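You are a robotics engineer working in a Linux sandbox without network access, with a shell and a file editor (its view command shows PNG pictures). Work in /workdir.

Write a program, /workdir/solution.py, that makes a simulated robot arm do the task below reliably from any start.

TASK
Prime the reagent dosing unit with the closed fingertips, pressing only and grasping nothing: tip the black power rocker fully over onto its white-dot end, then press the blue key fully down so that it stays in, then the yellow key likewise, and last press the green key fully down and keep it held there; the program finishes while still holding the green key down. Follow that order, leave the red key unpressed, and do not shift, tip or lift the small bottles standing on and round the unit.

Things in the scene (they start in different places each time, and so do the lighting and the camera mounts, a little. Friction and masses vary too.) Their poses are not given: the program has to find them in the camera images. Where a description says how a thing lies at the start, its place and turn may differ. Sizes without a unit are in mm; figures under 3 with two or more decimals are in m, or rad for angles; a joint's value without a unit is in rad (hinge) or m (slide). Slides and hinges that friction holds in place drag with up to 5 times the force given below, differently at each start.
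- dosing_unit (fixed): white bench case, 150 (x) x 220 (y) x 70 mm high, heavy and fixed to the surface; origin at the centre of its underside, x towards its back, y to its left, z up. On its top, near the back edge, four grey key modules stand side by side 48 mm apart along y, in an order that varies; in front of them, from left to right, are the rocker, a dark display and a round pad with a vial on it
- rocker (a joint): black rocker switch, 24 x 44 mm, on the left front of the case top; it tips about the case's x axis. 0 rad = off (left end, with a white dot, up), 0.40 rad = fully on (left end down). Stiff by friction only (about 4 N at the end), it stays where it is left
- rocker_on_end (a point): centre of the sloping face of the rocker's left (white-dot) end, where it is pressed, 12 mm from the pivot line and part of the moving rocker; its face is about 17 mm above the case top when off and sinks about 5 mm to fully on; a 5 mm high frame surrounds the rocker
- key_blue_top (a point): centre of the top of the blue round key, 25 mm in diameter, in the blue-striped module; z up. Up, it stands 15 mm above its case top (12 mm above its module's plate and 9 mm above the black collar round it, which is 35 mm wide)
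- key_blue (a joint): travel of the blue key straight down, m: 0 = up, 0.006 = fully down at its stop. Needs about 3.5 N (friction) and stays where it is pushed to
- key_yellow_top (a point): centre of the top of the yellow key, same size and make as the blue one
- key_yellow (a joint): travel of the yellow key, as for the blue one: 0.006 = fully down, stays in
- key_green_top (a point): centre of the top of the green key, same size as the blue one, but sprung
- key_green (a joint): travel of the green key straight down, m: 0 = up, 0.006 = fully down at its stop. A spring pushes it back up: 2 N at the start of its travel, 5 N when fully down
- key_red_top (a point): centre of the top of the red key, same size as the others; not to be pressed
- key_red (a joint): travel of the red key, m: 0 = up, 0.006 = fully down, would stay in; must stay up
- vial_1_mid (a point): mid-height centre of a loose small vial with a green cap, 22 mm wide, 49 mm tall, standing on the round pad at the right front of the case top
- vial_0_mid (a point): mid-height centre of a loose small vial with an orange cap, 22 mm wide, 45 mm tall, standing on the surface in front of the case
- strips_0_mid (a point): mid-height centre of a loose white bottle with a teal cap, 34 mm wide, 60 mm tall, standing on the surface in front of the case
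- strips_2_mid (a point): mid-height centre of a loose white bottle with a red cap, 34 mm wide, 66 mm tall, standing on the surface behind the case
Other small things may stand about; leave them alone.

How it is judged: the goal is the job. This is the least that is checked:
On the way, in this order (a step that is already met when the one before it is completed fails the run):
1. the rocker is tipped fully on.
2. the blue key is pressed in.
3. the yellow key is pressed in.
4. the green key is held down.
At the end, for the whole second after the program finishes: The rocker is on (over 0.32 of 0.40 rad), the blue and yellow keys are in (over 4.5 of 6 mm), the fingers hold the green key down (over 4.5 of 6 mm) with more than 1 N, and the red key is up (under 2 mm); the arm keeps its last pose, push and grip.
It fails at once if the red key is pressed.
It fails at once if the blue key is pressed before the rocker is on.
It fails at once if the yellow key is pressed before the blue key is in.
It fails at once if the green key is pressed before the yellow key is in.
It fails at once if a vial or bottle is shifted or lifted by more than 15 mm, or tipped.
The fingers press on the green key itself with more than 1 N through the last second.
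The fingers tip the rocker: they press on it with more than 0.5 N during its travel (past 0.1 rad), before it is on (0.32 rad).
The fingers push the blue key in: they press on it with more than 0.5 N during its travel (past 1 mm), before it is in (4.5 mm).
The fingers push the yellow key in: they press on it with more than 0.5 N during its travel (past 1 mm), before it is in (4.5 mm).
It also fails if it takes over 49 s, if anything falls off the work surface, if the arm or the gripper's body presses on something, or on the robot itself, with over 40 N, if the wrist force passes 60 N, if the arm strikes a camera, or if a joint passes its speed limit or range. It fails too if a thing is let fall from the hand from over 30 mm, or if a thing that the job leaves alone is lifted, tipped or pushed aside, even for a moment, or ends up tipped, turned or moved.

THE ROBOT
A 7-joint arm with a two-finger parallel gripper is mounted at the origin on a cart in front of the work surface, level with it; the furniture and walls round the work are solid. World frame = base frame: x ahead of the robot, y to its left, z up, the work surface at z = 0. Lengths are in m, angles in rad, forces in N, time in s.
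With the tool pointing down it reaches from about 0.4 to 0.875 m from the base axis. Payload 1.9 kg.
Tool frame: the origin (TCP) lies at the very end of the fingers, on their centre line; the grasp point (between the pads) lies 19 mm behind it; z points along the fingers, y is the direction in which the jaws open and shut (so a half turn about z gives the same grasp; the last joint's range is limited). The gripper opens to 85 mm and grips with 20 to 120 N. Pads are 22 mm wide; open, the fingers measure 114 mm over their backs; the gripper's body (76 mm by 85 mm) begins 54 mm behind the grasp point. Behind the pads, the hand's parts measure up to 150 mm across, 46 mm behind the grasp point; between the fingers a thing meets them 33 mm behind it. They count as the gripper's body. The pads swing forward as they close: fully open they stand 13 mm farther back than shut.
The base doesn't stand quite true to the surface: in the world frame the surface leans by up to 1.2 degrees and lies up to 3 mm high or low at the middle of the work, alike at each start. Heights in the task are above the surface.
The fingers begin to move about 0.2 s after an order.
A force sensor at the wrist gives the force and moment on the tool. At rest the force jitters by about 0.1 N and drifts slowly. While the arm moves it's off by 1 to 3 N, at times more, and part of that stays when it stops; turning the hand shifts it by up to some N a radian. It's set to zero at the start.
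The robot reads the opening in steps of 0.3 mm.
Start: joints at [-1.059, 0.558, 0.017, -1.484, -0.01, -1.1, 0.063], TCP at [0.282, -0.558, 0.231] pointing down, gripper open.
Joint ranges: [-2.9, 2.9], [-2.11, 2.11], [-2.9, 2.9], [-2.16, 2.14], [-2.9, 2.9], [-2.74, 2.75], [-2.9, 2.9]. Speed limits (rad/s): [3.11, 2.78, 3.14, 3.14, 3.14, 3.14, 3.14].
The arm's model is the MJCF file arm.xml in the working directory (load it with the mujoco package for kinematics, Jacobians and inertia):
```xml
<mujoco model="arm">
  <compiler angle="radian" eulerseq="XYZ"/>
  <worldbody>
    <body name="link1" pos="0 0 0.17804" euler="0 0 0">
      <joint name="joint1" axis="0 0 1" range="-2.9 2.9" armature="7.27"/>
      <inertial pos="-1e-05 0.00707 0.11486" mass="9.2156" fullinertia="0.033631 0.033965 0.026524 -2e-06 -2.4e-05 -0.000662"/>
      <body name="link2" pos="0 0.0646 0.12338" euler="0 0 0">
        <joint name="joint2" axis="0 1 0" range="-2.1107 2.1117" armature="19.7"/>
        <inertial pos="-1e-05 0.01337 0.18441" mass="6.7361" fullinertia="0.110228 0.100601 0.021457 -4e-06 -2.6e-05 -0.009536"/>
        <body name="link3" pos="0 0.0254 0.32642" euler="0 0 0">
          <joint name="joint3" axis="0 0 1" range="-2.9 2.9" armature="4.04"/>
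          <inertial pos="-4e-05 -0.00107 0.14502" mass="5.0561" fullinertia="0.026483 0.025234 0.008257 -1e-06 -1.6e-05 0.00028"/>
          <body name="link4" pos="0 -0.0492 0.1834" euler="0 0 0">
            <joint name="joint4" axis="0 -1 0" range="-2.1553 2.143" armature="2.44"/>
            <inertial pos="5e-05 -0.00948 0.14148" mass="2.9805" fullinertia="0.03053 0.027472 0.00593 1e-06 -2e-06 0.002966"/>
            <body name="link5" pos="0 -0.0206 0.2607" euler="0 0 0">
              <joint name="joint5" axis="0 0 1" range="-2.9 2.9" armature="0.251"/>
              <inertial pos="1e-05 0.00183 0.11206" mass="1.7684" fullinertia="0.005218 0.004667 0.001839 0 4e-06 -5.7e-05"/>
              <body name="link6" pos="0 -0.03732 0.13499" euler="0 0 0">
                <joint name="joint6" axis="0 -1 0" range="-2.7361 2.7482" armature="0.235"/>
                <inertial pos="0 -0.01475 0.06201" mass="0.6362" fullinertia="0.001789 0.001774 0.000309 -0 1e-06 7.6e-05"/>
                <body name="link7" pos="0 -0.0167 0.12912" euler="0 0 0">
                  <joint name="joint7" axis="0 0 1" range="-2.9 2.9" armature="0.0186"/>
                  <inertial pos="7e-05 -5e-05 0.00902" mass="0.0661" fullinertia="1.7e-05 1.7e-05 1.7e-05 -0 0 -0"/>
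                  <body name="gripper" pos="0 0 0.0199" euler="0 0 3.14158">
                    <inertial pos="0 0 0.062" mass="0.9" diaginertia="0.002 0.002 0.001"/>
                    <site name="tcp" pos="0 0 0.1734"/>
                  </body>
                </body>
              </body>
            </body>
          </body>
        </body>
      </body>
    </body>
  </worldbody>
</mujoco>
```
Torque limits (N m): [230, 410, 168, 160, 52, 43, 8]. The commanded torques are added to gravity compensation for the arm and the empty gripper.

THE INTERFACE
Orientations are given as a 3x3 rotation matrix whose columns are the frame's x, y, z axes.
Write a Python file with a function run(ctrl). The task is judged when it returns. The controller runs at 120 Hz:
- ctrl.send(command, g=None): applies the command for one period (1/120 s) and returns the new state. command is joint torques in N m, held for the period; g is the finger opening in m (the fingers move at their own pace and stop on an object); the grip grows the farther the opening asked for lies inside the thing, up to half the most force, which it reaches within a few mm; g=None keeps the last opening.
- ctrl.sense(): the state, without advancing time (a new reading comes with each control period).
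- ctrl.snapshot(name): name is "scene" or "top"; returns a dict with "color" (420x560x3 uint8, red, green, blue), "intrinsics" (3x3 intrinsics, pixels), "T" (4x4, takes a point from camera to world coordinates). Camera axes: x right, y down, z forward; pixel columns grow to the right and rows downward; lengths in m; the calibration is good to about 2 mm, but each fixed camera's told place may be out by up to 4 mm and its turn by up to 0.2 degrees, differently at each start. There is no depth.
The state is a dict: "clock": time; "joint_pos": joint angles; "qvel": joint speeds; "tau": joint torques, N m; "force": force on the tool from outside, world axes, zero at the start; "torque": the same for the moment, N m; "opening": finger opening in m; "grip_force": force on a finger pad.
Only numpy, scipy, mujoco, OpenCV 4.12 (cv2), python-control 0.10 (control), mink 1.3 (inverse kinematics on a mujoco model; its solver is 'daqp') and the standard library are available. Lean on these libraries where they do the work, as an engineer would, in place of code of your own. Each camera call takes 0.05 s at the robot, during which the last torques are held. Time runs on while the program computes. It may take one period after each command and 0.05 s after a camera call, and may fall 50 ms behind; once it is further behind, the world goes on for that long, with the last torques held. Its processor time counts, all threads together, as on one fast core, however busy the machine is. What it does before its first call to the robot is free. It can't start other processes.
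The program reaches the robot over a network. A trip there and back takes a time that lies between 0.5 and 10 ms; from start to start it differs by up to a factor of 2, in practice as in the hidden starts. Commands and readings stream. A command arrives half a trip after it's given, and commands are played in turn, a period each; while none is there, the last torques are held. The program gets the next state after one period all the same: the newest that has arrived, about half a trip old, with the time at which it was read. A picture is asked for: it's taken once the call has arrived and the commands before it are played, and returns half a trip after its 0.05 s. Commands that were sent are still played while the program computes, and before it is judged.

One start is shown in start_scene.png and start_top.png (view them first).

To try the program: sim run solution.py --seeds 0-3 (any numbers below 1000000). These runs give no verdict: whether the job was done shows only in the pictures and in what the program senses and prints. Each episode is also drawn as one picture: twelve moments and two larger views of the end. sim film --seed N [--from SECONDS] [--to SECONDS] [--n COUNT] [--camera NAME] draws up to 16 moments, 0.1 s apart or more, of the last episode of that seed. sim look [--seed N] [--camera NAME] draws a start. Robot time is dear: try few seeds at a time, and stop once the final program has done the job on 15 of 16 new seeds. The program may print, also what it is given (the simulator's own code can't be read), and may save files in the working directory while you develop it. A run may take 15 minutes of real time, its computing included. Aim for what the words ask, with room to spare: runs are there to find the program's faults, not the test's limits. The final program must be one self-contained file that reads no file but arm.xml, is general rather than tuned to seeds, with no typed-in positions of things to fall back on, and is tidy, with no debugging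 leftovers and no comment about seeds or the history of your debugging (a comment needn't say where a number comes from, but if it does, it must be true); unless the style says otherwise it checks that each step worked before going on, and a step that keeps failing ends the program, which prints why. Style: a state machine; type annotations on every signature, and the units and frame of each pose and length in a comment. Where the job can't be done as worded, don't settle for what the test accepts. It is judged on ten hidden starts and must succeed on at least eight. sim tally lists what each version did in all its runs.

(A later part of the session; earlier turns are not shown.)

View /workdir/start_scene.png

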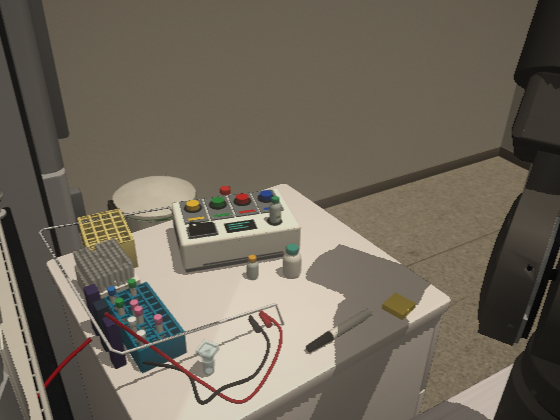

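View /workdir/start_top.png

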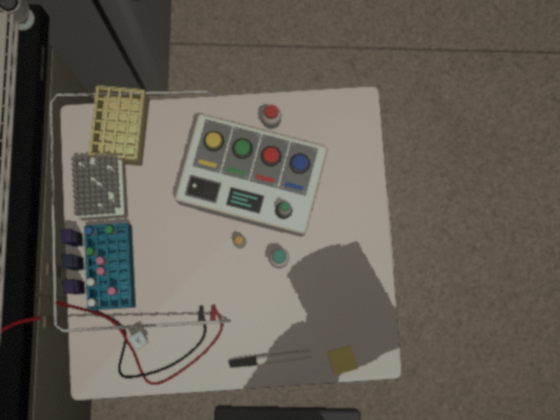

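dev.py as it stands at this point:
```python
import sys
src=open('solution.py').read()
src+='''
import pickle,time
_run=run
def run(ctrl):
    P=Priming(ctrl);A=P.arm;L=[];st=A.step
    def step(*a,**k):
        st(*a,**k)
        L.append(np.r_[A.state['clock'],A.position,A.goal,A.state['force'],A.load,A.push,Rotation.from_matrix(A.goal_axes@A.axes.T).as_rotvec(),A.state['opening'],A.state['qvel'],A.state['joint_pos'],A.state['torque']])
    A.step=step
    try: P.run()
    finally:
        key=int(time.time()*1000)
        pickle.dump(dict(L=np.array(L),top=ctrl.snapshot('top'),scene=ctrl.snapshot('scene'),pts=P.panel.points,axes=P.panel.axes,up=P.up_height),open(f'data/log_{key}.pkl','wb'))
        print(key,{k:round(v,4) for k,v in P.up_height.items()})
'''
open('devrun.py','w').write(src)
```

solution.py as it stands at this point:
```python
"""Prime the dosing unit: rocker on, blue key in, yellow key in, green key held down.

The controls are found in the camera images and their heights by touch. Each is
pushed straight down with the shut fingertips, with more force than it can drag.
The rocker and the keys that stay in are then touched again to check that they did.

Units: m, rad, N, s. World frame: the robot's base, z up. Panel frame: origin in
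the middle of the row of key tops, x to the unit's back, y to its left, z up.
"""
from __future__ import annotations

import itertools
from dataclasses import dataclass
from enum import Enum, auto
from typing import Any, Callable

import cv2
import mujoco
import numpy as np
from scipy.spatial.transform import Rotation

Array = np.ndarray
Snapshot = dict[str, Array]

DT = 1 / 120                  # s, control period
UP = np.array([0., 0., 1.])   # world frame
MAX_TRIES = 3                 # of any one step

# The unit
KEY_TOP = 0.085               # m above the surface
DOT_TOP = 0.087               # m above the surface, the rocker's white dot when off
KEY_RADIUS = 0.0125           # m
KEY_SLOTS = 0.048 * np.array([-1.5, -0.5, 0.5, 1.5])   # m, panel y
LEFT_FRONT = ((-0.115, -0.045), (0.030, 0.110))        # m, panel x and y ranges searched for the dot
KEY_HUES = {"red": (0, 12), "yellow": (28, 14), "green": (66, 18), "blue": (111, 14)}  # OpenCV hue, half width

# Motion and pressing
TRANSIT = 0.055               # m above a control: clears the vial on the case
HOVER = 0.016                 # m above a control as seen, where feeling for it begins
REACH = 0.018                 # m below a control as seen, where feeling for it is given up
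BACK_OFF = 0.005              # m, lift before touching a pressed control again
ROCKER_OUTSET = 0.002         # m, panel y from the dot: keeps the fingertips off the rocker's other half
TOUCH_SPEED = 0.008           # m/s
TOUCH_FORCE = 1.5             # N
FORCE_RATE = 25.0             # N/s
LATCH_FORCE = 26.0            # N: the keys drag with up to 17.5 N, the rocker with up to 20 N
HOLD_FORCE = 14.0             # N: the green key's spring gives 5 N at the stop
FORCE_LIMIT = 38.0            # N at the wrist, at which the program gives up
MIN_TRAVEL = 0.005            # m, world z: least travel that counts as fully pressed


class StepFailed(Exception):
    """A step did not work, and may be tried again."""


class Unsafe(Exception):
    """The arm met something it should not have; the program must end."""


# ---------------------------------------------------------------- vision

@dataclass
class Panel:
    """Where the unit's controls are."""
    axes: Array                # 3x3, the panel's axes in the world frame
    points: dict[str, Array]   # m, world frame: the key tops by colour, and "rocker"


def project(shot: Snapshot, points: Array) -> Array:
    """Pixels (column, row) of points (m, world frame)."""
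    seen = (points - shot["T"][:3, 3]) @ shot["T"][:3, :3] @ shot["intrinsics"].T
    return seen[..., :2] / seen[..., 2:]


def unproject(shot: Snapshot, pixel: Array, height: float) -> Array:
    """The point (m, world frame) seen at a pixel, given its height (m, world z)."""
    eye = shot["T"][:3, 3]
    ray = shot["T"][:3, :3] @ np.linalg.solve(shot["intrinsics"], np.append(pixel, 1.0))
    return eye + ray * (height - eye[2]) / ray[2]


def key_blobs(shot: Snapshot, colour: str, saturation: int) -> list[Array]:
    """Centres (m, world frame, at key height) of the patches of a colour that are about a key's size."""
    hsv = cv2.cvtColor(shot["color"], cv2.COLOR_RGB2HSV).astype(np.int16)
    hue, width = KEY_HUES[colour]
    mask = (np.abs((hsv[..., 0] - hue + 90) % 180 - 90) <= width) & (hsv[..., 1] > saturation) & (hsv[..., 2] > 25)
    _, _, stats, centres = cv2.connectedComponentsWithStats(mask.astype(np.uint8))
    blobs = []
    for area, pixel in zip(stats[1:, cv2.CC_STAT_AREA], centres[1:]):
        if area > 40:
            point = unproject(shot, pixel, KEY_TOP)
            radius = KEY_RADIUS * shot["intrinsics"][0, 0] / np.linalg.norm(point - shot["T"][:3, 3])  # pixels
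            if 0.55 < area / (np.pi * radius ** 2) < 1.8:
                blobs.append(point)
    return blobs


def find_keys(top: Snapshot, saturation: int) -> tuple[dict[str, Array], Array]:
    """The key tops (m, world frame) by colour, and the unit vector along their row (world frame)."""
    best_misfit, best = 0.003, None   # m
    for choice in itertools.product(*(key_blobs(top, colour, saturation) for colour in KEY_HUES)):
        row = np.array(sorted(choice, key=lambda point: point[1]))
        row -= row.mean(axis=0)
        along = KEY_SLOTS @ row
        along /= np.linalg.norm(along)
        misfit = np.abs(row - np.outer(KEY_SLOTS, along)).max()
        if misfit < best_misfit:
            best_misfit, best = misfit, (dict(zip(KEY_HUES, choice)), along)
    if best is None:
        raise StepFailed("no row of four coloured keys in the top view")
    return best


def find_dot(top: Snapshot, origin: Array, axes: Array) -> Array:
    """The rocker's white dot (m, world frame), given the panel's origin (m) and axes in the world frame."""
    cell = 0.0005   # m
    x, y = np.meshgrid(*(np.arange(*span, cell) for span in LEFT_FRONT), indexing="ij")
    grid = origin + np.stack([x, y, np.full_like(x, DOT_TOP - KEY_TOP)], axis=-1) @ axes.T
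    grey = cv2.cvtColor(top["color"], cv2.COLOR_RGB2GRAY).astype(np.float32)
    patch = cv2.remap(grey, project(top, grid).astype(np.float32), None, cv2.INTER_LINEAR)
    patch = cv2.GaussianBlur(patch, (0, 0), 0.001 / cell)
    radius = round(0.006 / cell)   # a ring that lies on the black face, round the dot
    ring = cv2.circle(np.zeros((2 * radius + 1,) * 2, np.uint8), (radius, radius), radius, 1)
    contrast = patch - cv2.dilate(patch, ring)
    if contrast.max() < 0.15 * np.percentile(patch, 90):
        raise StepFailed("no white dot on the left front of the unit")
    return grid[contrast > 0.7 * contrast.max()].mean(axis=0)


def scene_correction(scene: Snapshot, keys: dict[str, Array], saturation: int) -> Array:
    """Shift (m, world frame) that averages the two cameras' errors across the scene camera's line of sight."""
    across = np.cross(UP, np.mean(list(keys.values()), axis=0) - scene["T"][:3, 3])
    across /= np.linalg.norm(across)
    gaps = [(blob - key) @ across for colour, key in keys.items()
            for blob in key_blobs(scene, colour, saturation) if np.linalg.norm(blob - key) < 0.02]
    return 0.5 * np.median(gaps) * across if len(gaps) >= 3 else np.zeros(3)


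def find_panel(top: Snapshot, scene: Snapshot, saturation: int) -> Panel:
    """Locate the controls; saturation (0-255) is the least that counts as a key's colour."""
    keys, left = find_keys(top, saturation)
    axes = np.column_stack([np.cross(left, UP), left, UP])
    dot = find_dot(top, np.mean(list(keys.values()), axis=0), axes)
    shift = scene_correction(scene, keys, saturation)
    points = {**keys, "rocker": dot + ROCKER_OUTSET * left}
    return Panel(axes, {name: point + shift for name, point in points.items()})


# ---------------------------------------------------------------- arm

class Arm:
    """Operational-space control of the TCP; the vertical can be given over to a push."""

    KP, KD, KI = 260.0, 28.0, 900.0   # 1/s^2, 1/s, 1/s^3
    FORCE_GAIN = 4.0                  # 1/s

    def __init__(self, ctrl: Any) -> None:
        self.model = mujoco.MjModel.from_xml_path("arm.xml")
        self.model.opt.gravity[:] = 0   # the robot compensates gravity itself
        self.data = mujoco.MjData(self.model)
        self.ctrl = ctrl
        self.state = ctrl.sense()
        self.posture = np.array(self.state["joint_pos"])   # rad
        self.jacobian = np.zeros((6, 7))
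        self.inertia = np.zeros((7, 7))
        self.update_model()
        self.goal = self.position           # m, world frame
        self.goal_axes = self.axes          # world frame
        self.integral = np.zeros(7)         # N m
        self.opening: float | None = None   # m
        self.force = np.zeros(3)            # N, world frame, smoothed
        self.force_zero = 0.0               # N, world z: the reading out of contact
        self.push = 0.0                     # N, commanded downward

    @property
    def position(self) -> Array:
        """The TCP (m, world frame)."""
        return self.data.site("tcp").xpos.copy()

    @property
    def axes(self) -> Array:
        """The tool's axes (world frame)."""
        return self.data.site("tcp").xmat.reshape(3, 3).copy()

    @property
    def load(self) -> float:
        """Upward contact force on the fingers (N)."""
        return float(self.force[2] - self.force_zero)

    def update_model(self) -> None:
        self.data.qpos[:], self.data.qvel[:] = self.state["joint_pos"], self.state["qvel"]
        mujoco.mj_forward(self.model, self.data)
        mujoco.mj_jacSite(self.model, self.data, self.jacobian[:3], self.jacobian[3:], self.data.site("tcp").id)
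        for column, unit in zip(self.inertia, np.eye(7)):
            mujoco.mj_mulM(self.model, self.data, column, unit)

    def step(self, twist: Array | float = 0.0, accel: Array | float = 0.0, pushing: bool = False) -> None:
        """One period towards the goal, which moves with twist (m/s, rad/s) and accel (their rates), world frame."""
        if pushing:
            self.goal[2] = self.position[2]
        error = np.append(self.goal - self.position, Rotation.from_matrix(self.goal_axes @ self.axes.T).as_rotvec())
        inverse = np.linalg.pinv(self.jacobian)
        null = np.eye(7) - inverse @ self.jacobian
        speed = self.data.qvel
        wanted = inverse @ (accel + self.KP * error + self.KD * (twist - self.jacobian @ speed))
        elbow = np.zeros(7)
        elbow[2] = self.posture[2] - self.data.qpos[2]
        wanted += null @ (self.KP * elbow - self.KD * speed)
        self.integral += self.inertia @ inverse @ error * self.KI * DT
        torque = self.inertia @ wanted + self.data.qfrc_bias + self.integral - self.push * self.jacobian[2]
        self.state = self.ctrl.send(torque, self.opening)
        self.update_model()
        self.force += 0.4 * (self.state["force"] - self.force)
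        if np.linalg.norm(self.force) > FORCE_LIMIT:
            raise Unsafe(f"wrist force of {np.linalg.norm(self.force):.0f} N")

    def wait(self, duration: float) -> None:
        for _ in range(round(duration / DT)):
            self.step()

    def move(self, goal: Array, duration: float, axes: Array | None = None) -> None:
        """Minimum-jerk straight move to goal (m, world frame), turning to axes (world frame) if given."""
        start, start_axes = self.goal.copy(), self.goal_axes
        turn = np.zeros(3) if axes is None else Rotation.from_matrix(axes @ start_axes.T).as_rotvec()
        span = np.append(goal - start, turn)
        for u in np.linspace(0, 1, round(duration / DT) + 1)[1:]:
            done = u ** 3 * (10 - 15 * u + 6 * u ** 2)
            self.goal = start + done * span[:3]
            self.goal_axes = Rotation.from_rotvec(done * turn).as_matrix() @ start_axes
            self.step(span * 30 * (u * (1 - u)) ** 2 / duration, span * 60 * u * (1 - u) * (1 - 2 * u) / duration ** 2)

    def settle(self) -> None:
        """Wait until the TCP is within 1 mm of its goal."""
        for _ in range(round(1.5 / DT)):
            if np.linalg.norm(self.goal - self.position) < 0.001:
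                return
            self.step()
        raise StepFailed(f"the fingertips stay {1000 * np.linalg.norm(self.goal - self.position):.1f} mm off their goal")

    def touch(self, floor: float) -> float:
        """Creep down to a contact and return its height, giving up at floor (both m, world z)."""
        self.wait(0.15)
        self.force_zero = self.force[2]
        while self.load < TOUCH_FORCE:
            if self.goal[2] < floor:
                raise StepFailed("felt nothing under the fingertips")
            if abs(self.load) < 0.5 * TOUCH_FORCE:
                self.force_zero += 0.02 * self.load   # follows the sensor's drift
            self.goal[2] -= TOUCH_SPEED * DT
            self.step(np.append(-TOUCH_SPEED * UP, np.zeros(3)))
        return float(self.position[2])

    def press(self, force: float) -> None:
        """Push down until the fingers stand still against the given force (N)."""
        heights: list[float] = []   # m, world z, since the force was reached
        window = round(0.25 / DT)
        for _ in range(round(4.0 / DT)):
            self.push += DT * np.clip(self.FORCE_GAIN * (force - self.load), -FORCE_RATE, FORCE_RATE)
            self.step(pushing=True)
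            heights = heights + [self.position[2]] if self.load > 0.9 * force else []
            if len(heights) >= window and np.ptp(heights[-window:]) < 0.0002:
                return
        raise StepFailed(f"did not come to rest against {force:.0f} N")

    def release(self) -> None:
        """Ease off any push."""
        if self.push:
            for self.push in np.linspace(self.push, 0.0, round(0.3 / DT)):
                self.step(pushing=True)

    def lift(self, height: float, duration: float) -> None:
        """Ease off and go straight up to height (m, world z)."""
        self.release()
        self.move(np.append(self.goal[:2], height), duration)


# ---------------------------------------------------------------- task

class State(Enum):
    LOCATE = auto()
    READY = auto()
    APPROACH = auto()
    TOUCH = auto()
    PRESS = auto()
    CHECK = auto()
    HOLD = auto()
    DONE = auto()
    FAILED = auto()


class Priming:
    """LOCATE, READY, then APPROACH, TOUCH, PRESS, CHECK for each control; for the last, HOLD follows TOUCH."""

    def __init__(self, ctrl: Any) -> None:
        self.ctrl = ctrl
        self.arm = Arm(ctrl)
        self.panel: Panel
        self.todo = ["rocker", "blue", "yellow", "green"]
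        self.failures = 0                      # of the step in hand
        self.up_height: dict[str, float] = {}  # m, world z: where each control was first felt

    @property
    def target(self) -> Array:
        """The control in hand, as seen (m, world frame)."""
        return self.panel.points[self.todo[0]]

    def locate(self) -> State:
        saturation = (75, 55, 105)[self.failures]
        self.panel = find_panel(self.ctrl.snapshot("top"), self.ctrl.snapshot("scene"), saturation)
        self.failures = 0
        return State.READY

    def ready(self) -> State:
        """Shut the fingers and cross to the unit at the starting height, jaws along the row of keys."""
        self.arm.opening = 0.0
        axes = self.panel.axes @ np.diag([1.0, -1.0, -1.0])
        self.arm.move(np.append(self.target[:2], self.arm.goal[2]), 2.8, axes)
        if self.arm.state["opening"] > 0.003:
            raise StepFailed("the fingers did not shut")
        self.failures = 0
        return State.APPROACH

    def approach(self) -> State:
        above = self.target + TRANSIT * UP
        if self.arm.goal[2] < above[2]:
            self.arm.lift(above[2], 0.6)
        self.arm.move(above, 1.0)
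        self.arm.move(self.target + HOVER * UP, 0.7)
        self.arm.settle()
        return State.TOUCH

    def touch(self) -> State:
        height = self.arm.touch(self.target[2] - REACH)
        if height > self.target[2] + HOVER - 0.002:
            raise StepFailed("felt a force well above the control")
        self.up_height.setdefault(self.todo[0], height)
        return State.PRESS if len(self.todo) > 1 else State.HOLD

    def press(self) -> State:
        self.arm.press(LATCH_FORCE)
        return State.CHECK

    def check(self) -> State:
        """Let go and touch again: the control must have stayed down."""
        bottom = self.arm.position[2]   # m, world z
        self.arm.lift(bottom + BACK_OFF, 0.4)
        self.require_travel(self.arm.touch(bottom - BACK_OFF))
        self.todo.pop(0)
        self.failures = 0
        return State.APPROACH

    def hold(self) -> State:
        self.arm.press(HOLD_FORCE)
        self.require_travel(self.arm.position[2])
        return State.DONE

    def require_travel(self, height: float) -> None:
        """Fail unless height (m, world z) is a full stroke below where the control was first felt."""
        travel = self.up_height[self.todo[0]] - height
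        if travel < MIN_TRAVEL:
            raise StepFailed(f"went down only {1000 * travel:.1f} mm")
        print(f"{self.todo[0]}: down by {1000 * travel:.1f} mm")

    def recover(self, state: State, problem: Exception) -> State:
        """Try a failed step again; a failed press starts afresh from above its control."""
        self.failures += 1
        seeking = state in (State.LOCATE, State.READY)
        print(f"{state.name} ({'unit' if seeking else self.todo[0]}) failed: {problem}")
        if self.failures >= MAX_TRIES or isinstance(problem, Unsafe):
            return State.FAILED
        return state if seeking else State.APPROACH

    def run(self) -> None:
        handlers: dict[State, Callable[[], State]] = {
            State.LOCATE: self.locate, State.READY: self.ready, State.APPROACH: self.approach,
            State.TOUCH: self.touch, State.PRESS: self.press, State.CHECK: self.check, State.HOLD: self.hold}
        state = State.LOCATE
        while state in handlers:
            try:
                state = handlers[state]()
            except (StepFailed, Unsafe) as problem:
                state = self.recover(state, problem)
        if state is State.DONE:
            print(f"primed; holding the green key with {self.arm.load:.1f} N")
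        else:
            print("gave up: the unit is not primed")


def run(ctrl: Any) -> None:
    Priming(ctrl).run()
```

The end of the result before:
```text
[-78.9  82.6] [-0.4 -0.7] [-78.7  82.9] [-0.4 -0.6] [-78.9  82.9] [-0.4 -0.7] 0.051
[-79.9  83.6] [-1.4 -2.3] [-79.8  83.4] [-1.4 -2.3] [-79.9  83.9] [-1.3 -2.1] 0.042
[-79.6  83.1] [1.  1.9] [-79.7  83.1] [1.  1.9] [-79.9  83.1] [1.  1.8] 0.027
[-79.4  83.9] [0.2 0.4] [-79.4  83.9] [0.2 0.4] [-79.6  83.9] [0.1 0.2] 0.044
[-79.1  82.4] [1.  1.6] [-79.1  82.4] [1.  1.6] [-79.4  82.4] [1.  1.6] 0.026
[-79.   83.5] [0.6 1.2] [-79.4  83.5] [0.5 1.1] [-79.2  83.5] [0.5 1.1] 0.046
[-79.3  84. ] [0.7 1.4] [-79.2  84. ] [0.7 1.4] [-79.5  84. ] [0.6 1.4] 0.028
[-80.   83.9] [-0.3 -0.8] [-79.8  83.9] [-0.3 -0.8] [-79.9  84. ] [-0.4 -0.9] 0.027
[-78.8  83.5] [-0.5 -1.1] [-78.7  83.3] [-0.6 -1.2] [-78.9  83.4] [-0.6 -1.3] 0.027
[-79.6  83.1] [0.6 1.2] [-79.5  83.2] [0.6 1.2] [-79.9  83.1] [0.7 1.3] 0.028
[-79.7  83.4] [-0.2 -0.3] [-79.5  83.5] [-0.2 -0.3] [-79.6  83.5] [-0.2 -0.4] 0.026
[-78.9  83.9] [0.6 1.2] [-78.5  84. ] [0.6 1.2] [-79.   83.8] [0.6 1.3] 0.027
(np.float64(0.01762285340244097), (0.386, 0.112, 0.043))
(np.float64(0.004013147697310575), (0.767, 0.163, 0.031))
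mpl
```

```bash
cd /workdir; cat > plot.py <<'E'
import pickle,glob,sys,numpy as np,matplotlib;matplotlib.use('Agg');import matplotlib.pyplot as P
f=sorted(glob.glob('data/log_*.pkl'))[-1] if len(sys.argv)<2 else f'data/log_{sys.argv[1]}.pkl'
L=pickle.load(open(f,'rb'))['L'];t=L[:,0]
fig,a=P.subplots(5,1,figsize=(17,14),sharex=True)
a[0].plot(t,L[:,3]*1e3,t,L[:,6]*1e3);a[0].set_ylim(70,110)
a[1].plot(t,(L[:,4:7]-L[:,1:4])*1e3);a[1].set_ylabel('err mm')
a[2].plot(t,L[:,7:12]);a[2].legend('fx fy fz load push'.split())
a[3].plot(t,L[:,12:15]*1e3);a[3].set_ylabel('mrad')
a[4].plot(t,L[:,16:23])
for x in a:x.grid()
P.tight_layout();P.savefig('pics/log.png')
E
python dev.py; sim run devrun.py --seeds 0; python plot.py; ls pics
```

View /workdir/pics/log.png

```text
seed 0: ran (9.18 s)
  peaks (forces smoothed over 0.04 s; joint_speed as a share of its limit): {'wrist_N': 55.26, 'joint_speed': 0.32}
  printed:
    PRESS (rocker) failed: wrist force of 41 N
    gave up: the unit is not primed
    1799223273418 {'rocker': 0.092}
seed 0 drawn, picture: /workdir/pics/film_13_0.png
1 run
all_scene.png
all_top.png
film_13_0.png
log.png
rail.png
rect.png
```

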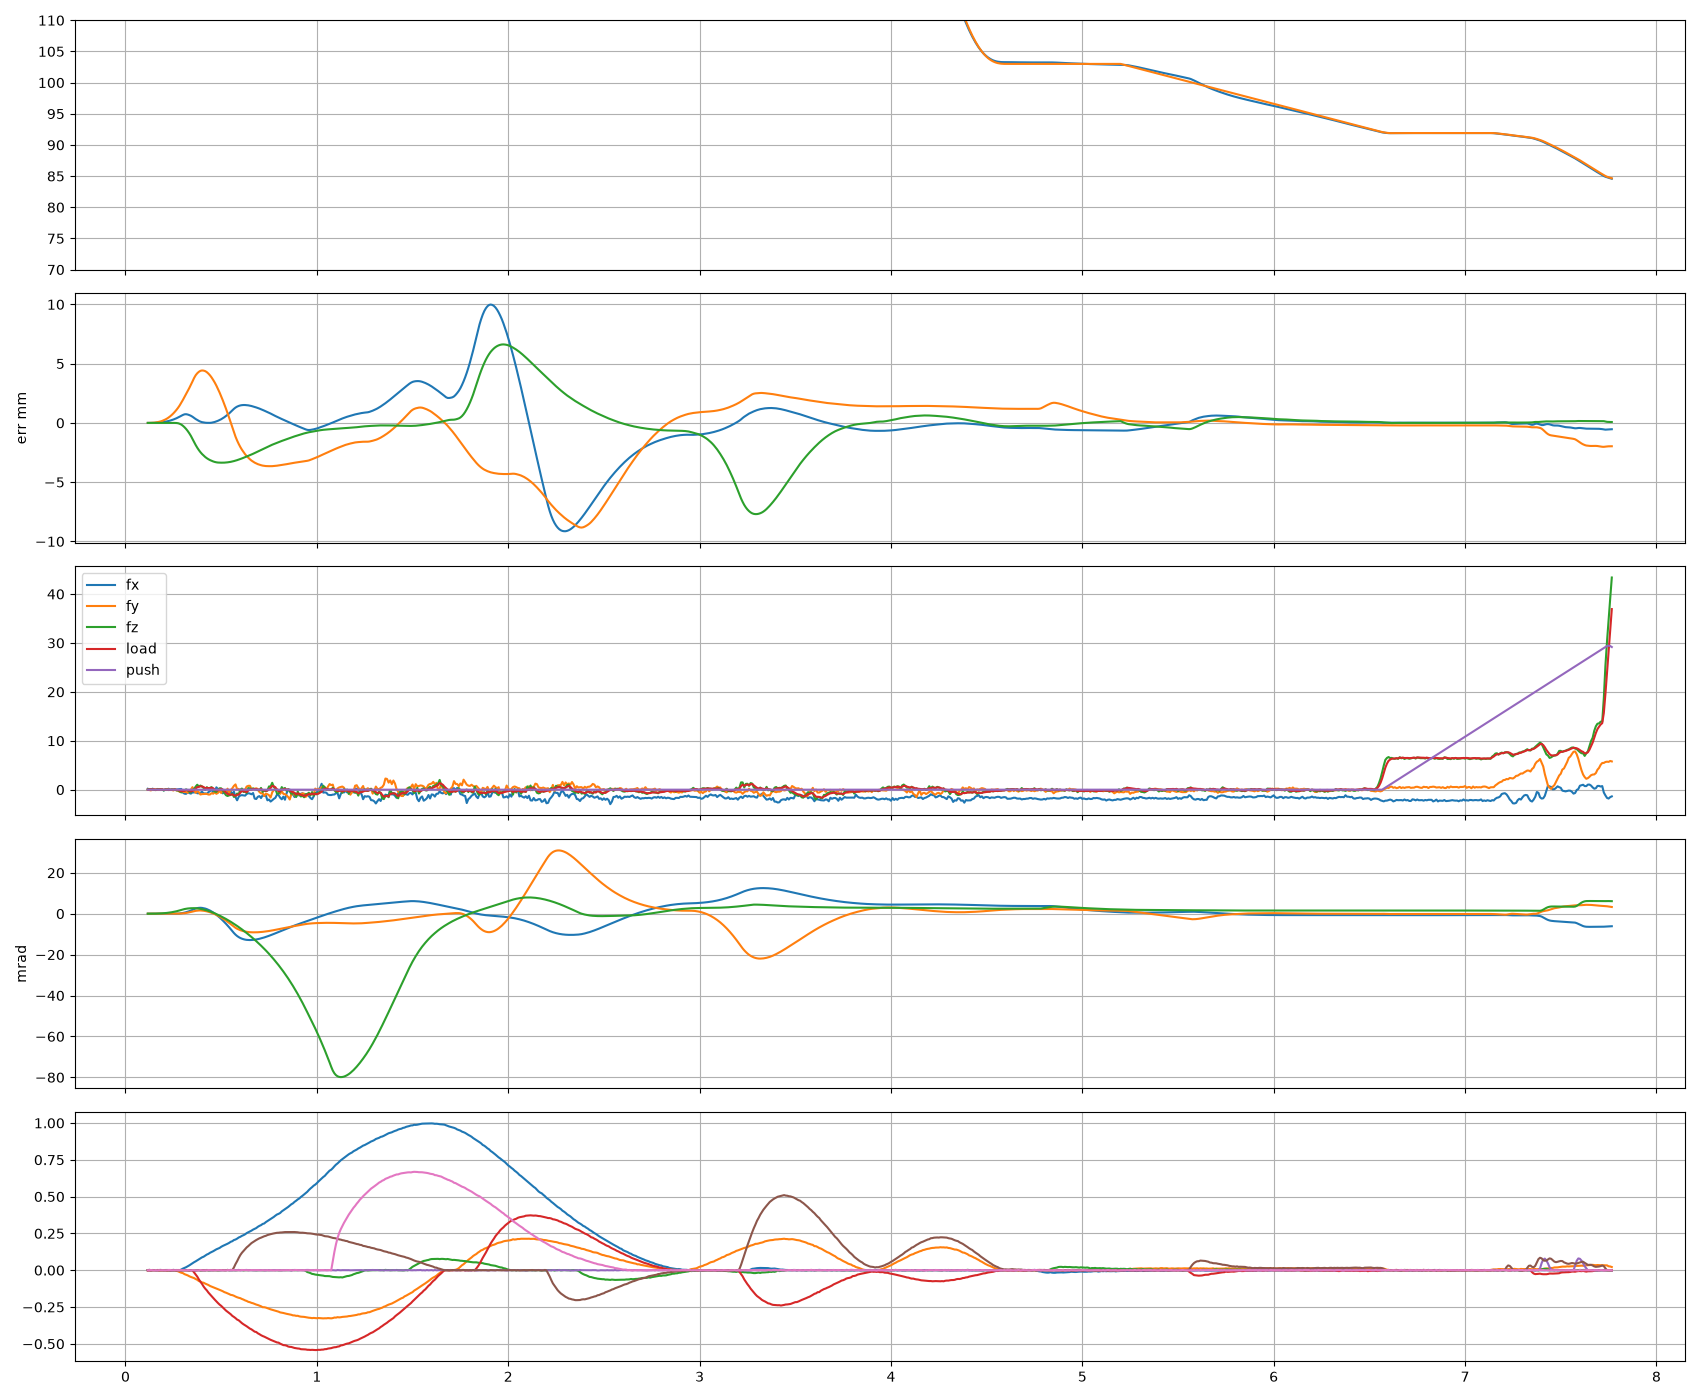

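```bash
cd /workdir; cat > ident.py <<'E'
import pickle,glob,numpy as np,solution as S,matplotlib;matplotlib.use('Agg');import matplotlib.pyplot as P
from scipy.signal import savgol_filter as sg
d=pickle.load(open(sorted(glob.glob('data/log_*.pkl'))[0],'rb'));L=d['L']
class F:
    i=0;T=[]
    def st(s,i):r=L[i];return dict(clock=r[0],joint_pos=r[23:30],qvel=r[16:23],force=r[7:10],opening=r[15])
    def sense(s):return s.st(0)
    def send(s,t,g):s.T.append(t);s.i+=1;return s.st(min(s.i-1,len(L)-1))
f=F();p=S.Priming(f);p.panel=S.Panel(d['axes'],d['pts']);p.locate=lambda:S.State.READY;p.run()
T=np.array(f.T);print(len(T),len(L),np.unique(np.diff(L[:,0]).round(4)))
A=p.arm;acc=sg(L[:,16:23],9,2,deriv=1,delta=1/120,axis=0);R=[]
for i in range(2,len(L)):
    A.state=f.st(i);A.update_model();R.append(T[i-1]-A.inertia@acc[i]-A.data.qfrc_bias+(A.jacobian[:3].T@(L[i,7:10]-L[700,7:10]) if i>700 else 0))
R=np.array(R);V=L[2:,16:23];print(np.diag(A.inertia),np.linalg.inv(A.jacobian@np.linalg.inv(A.inertia)@A.jacobian.T).diagonal(),A.jacobian[2])
fig,a=P.subplots(7,2,figsize=(17,17))
for j in range(7):a[j,0].plot(V[:,j],R[:,j],'.-',lw=.3,ms=2);a[j,1].plot(L[2:,0],R[:,j]);a[j,1].twinx().plot(L[2:,0],np.clip(V[:,j],-.05,.05),'r',lw=.5);a[j,0].grid();a[j,1].grid()
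P.tight_layout();P.savefig('pics/id.png')
E
python ident.py
```

View /workdir/pics/id.png

View /workdir/pics/film_13_0.png

```text
PRESS (rocker) failed: wrist force of 40 N
gave up: the unit is not primed
920 919 [0.0083 0.0084]
[9.25638067e+00 2.28870742e+01 4.74813588e+00 3.22589179e+00
 2.75762372e-01 2.82575202e-01 1.96170005e-02] [5.58187724e+01 1.77239241e+01 5.88577679e+01 2.77738229e+00
 6.44416124e+00 2.02473176e-02] [ 0.         -0.5342365  -0.0665867   0.24343001 -0.03202306  0.00156198
  0.        ]
```

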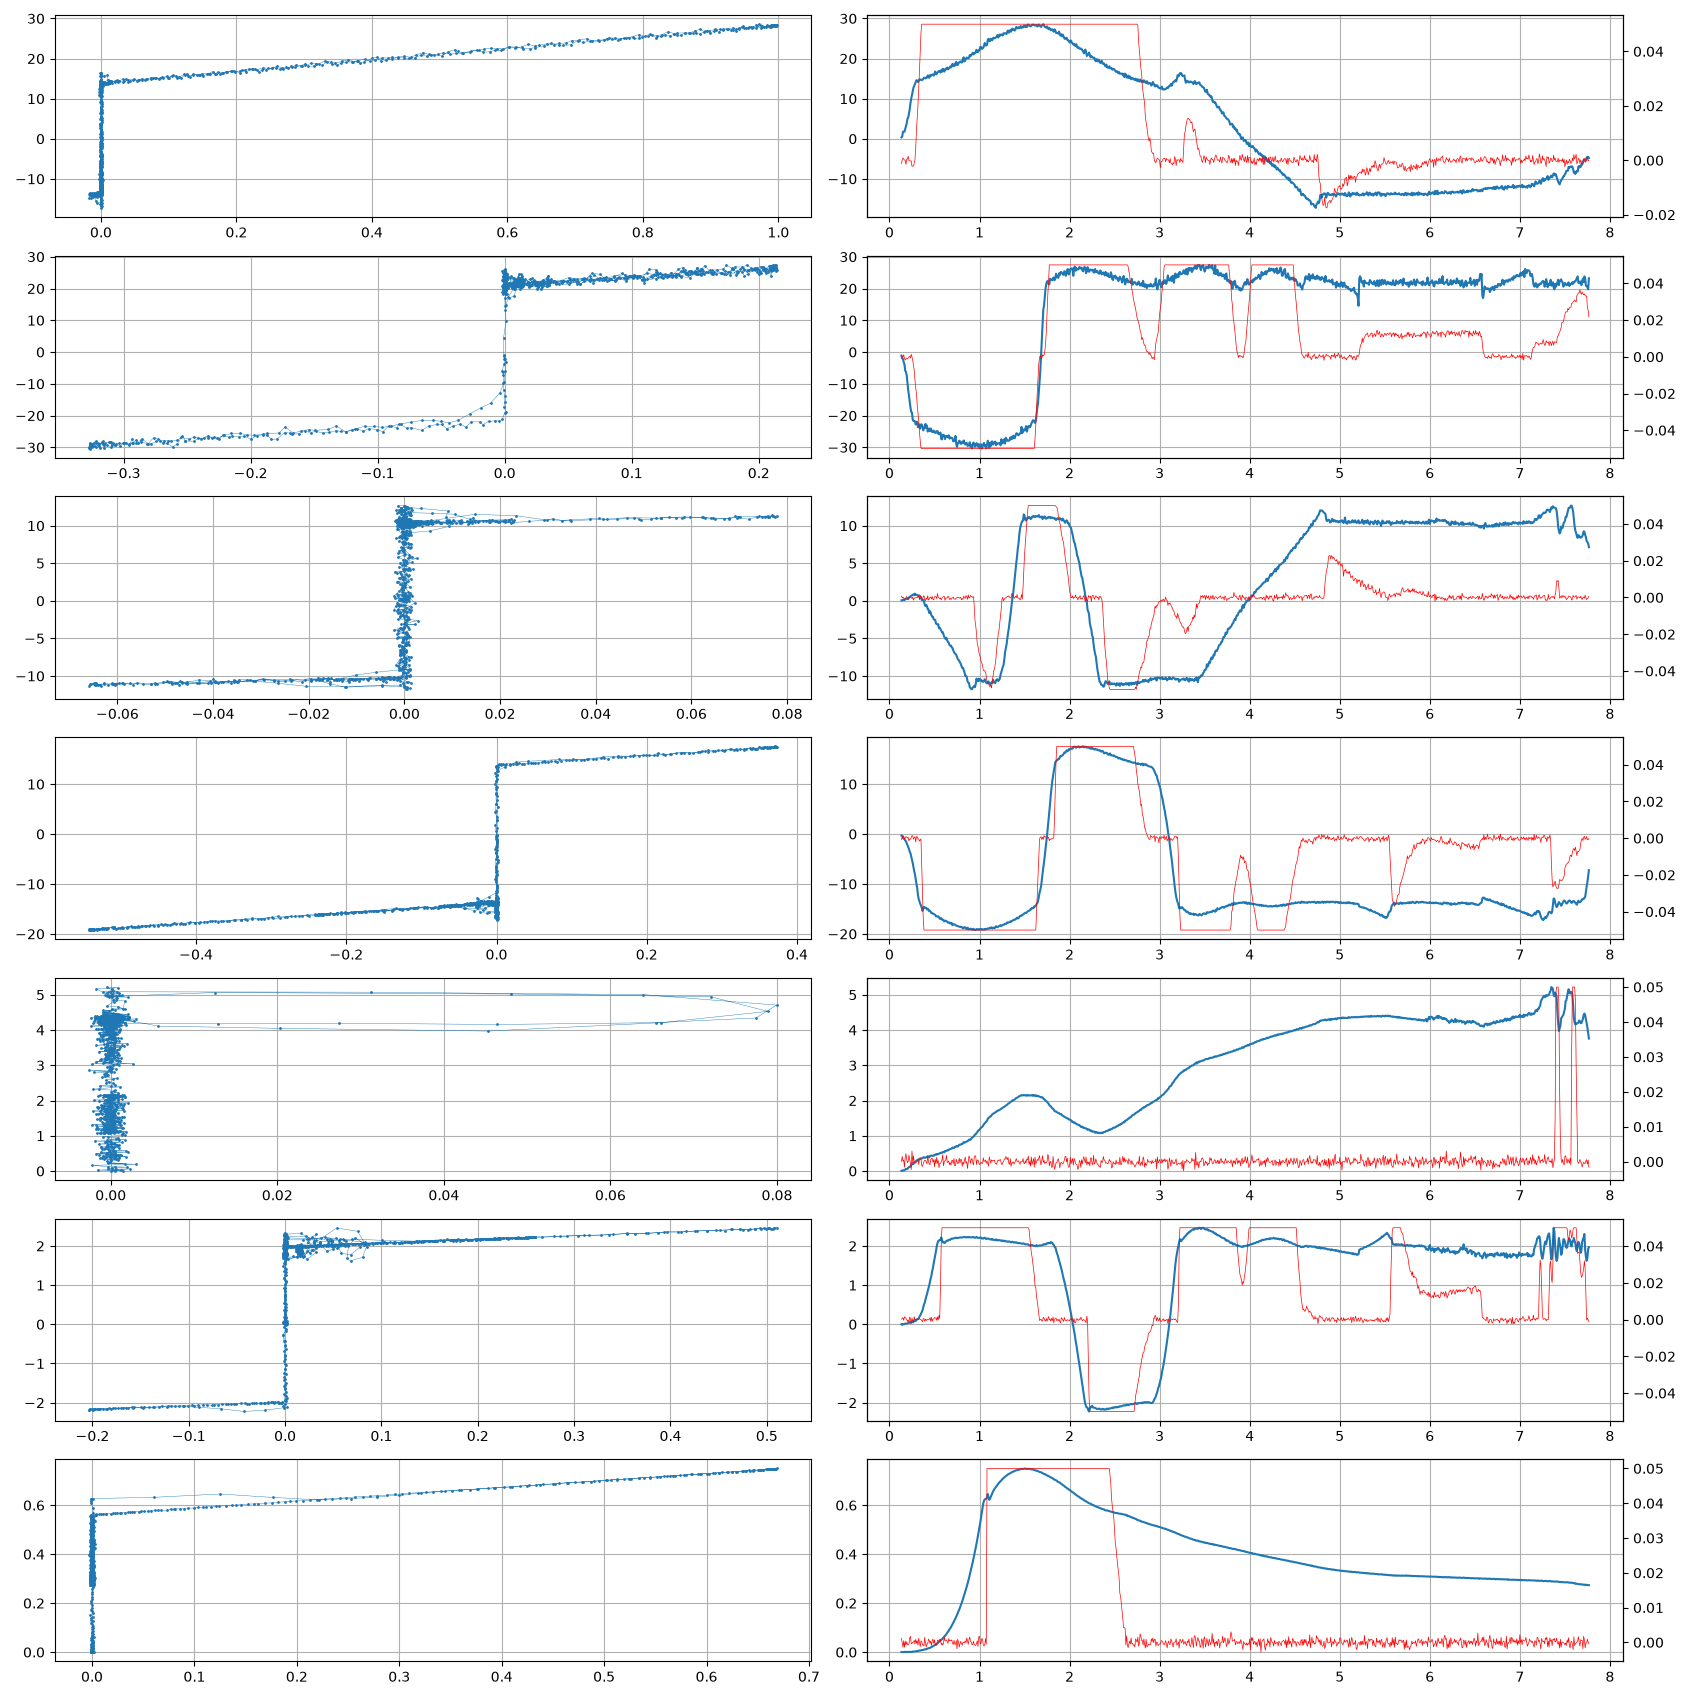

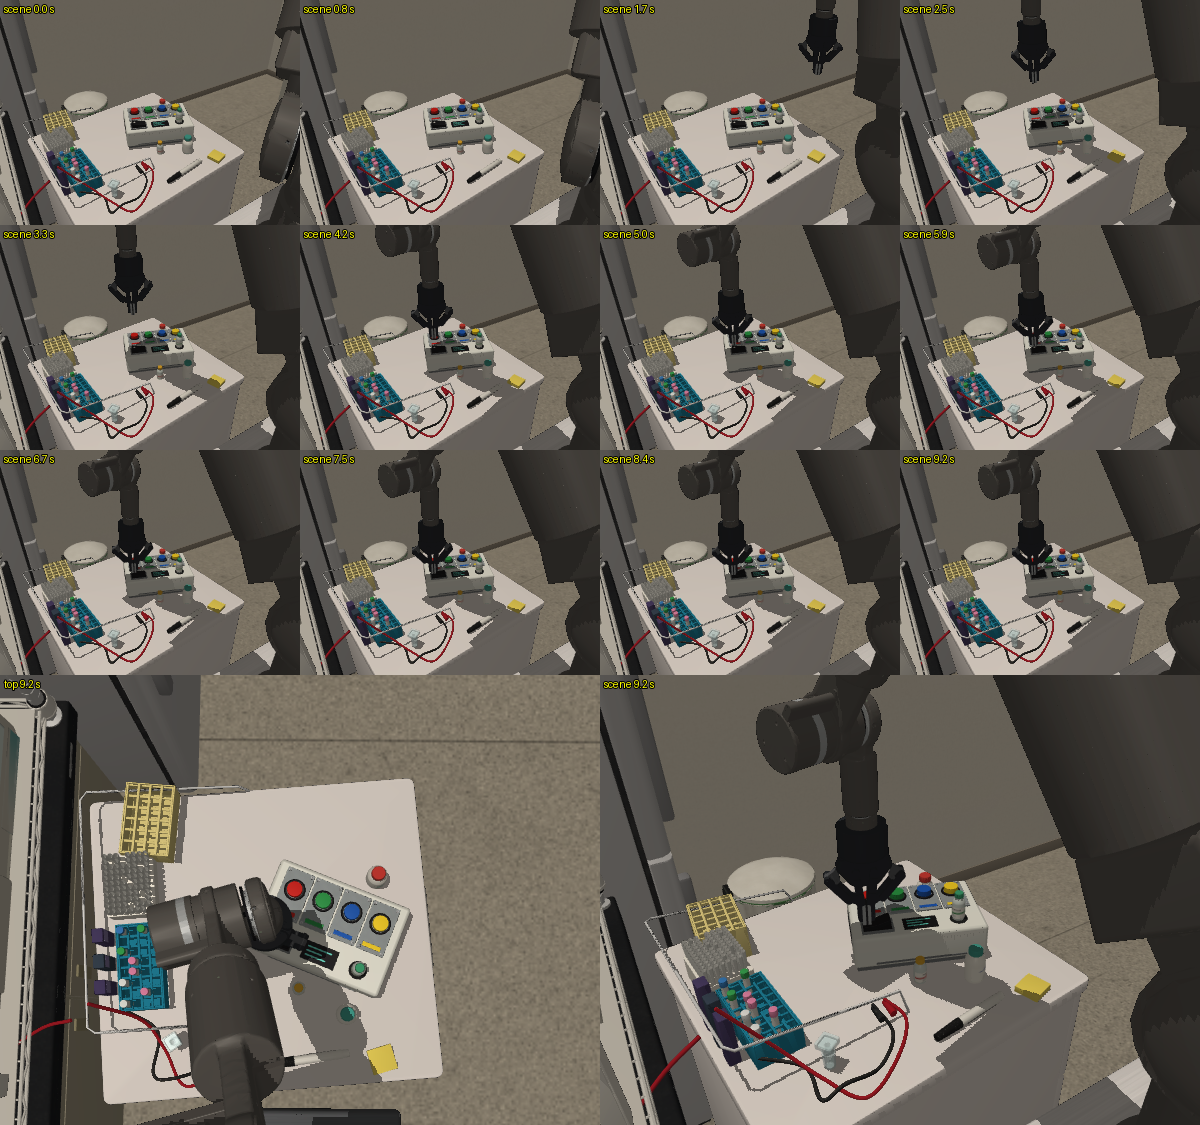

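```bash
cd /workdir; cat > ed.py <<'E'
s=open('solution.py').read()
def rep(a,b):
    global s
    assert s.count(a)==1,a
    s=s.replace(a,b)
def between(a,b,new):
    global s
    i=s.index(a);j=s.index(b,i);s=s[:i]+new+s[j:]
between('TOUCH_SPEED =','MIN_TRAVEL','''TOUCH_SPEED = 0.008           # m/s
PRESS_SPEED = 0.004           # m/s: slow, as the heavy arm runs into a hard stop
TOUCH_FORCE = 1.5             # N
LATCH_FORCE = 24.0            # N: the keys drag with up to 17.5 N, the rocker with up to 20 N
HOLD_FORCE = 14.0             # N: the green key's spring gives 5 N at the stop
LEAST_HOLD = 6.0              # N: more than the spring, so the green key is on its stop
FORCE_LIMIT = 45.0            # N at the wrist, at which the program gives up
MAX_TRAVEL = 0.016            # m, world z: a press that goes farther has missed
''')
between('    """Operational-space','    def __init__(self, ctrl','''    """Operational-space PID control of the TCP, with the joints' friction fed forward."""

    KP, KD, KI = 320.0, 30.0, 1200.0   # 1/s^2, 1/s, 1/s^3
    DRY_FRICTION = np.array([11.0, 17.0, 8.0, 11.0, 3.4, 1.6, 0.45])    # N m, about 80 % of that measured
    VISCOUS_FRICTION = np.array([12.0, 22.0, 10.0, 8.5, 1.0, 0.8, 0.2])  # N m s/rad
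    SLIP_SPEED = 0.002                 # rad/s over which the dry friction term fades in

''')
rep("        self.push = 0.0                     # N, commanded downward\n","        self.free_integral: Array | None = None   # N m: the integral before the present contact\n")
rep(", pushing: bool = False)",")")
rep("""        if pushing:
            self.goal[2] = self.position[2]
""","")
rep("twist: Array | float = 0.0, accel: Array | float = 0.0","twist: Array = STILL, accel: Array = STILL")
rep("MAX_TRIES = 3 ","STILL = np.zeros(6)           # a twist or acceleration of zero\nMAX_TRIES = 3 ")
rep("""        torque = self.inertia @ wanted + self.data.qfrc_bias + self.integral - self.push * self.jacobian[2]
""","""        planned = inverse @ twist   # rad/s
        friction = self.DRY_FRICTION * np.tanh(planned / self.SLIP_SPEED) + self.VISCOUS_FRICTION * planned
        torque = self.inertia @ wanted + self.data.qfrc_bias + self.integral + friction
""")
between("    def settle","# ---------------------------------------------------------------- task",'''    def settle(self) -> None:
        """Wait until the TCP is within 1.5 mm of its goal."""
        for _ in range(round(1.5 / DT)):
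            miss = np.linalg.norm(self.goal - self.position)   # m
            if miss < 0.0015:
                return
            self.step()
        raise StepFailed(f"the fingertips stay {1000 * miss:.1f} mm off their goal")

    def creep(self, speed: float) -> None:
        """One period straight down at speed (m/s)."""
        self.goal[2] -= speed * DT
        self.step(np.append(-speed * UP, np.zeros(3)))

    def touch(self, floor: float) -> float:
        """Creep down to a contact and return its height, giving up at floor (both m, world z)."""
        self.wait(0.15)
        self.force_zero = self.force[2]
        while self.load < TOUCH_FORCE:
            if self.goal[2] < floor:
                raise StepFailed("felt nothing under the fingertips")
            if self.load < 0.5 * TOUCH_FORCE:
                self.force_zero += 0.02 * self.load   # follows the sensor's drift
            self.creep(TOUCH_SPEED)
        self.free_integral = self.integral.copy()
        return float(self.position[2])

    def press(self, force: float) -> None:
        """From a contact, go on down until the load reaches force (N), and stop there."""
        floor = self.position[2] - MAX_TRAVEL   # m, world z
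        while self.load < force:
            if self.goal[2] < floor:
                raise StepFailed("met no stop")
            self.creep(PRESS_SPEED)
        self.goal[2] = self.position[2]

    def lift(self, height: float, duration: float) -> None:
        """Drop any push and go straight up to height (m, world z)."""
        if self.free_integral is not None:
            self.integral, self.free_integral = self.free_integral, None
        self.move(np.append(self.goal[:2], height), duration)


''')
rep("""        self.arm.press(HOLD_FORCE)
""","""        self.arm.press(HOLD_FORCE)
        self.arm.wait(0.5)
        if self.arm.load < LEAST_HOLD:
            raise StepFailed(f"holding with only {self.arm.load:.1f} N")
""")
rep("""        else:
            print("gave up: the unit is not primed")
""","""        else:
            print("gave up: the unit is not primed")
            self.withdraw()
""")
rep("""    def run(self) -> None:
""",'''    def withdraw(self) -> None:
        """Take the fingers off whatever they touch, whatever the wrist feels."""
        self.arm.force_limit = np.inf
        self.arm.goal = self.arm.position
        self.arm.lift(self.arm.goal[2] + TRANSIT, 0.8)

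    def run(self) -> None:
''')
rep("> FORCE_LIMIT:","> self.force_limit:")
rep("        self.force_zero = 0.0 ","        self.force_limit = FORCE_LIMIT      # N\n        self.force_zero = 0.0 ")
open('solution.py','w').write(s)
E
python ed.py; sed -i 's/A.push/0/' dev.py; python dev.py; sim run devrun.py --seeds 0; python plot.py
```

View /workdir/pics/log.png

```text
seed 0: ran (34.92 s)
  peaks (forces smoothed over 0.04 s; joint_speed as a share of its limit): {'wrist_N': 29.08, 'joint_speed': 0.32}
  printed:
    rocker: down by 6.4 mm
    blue: down by 6.0 mm
    yellow: down by 6.1 mm
    APPROACH (green) failed: the fingertips stay 3.1 mm off their goal
    green: down by 6.1 mm
    primed; holding the green key with 15.7 N
    1799223372813 {'rocker': 0.092, 'blue': 0.0875, 'yellow': 0.0876, 'green': 0.0873}
seed 0 drawn, picture: /workdir/pics/film_14_0.png
1 run
```

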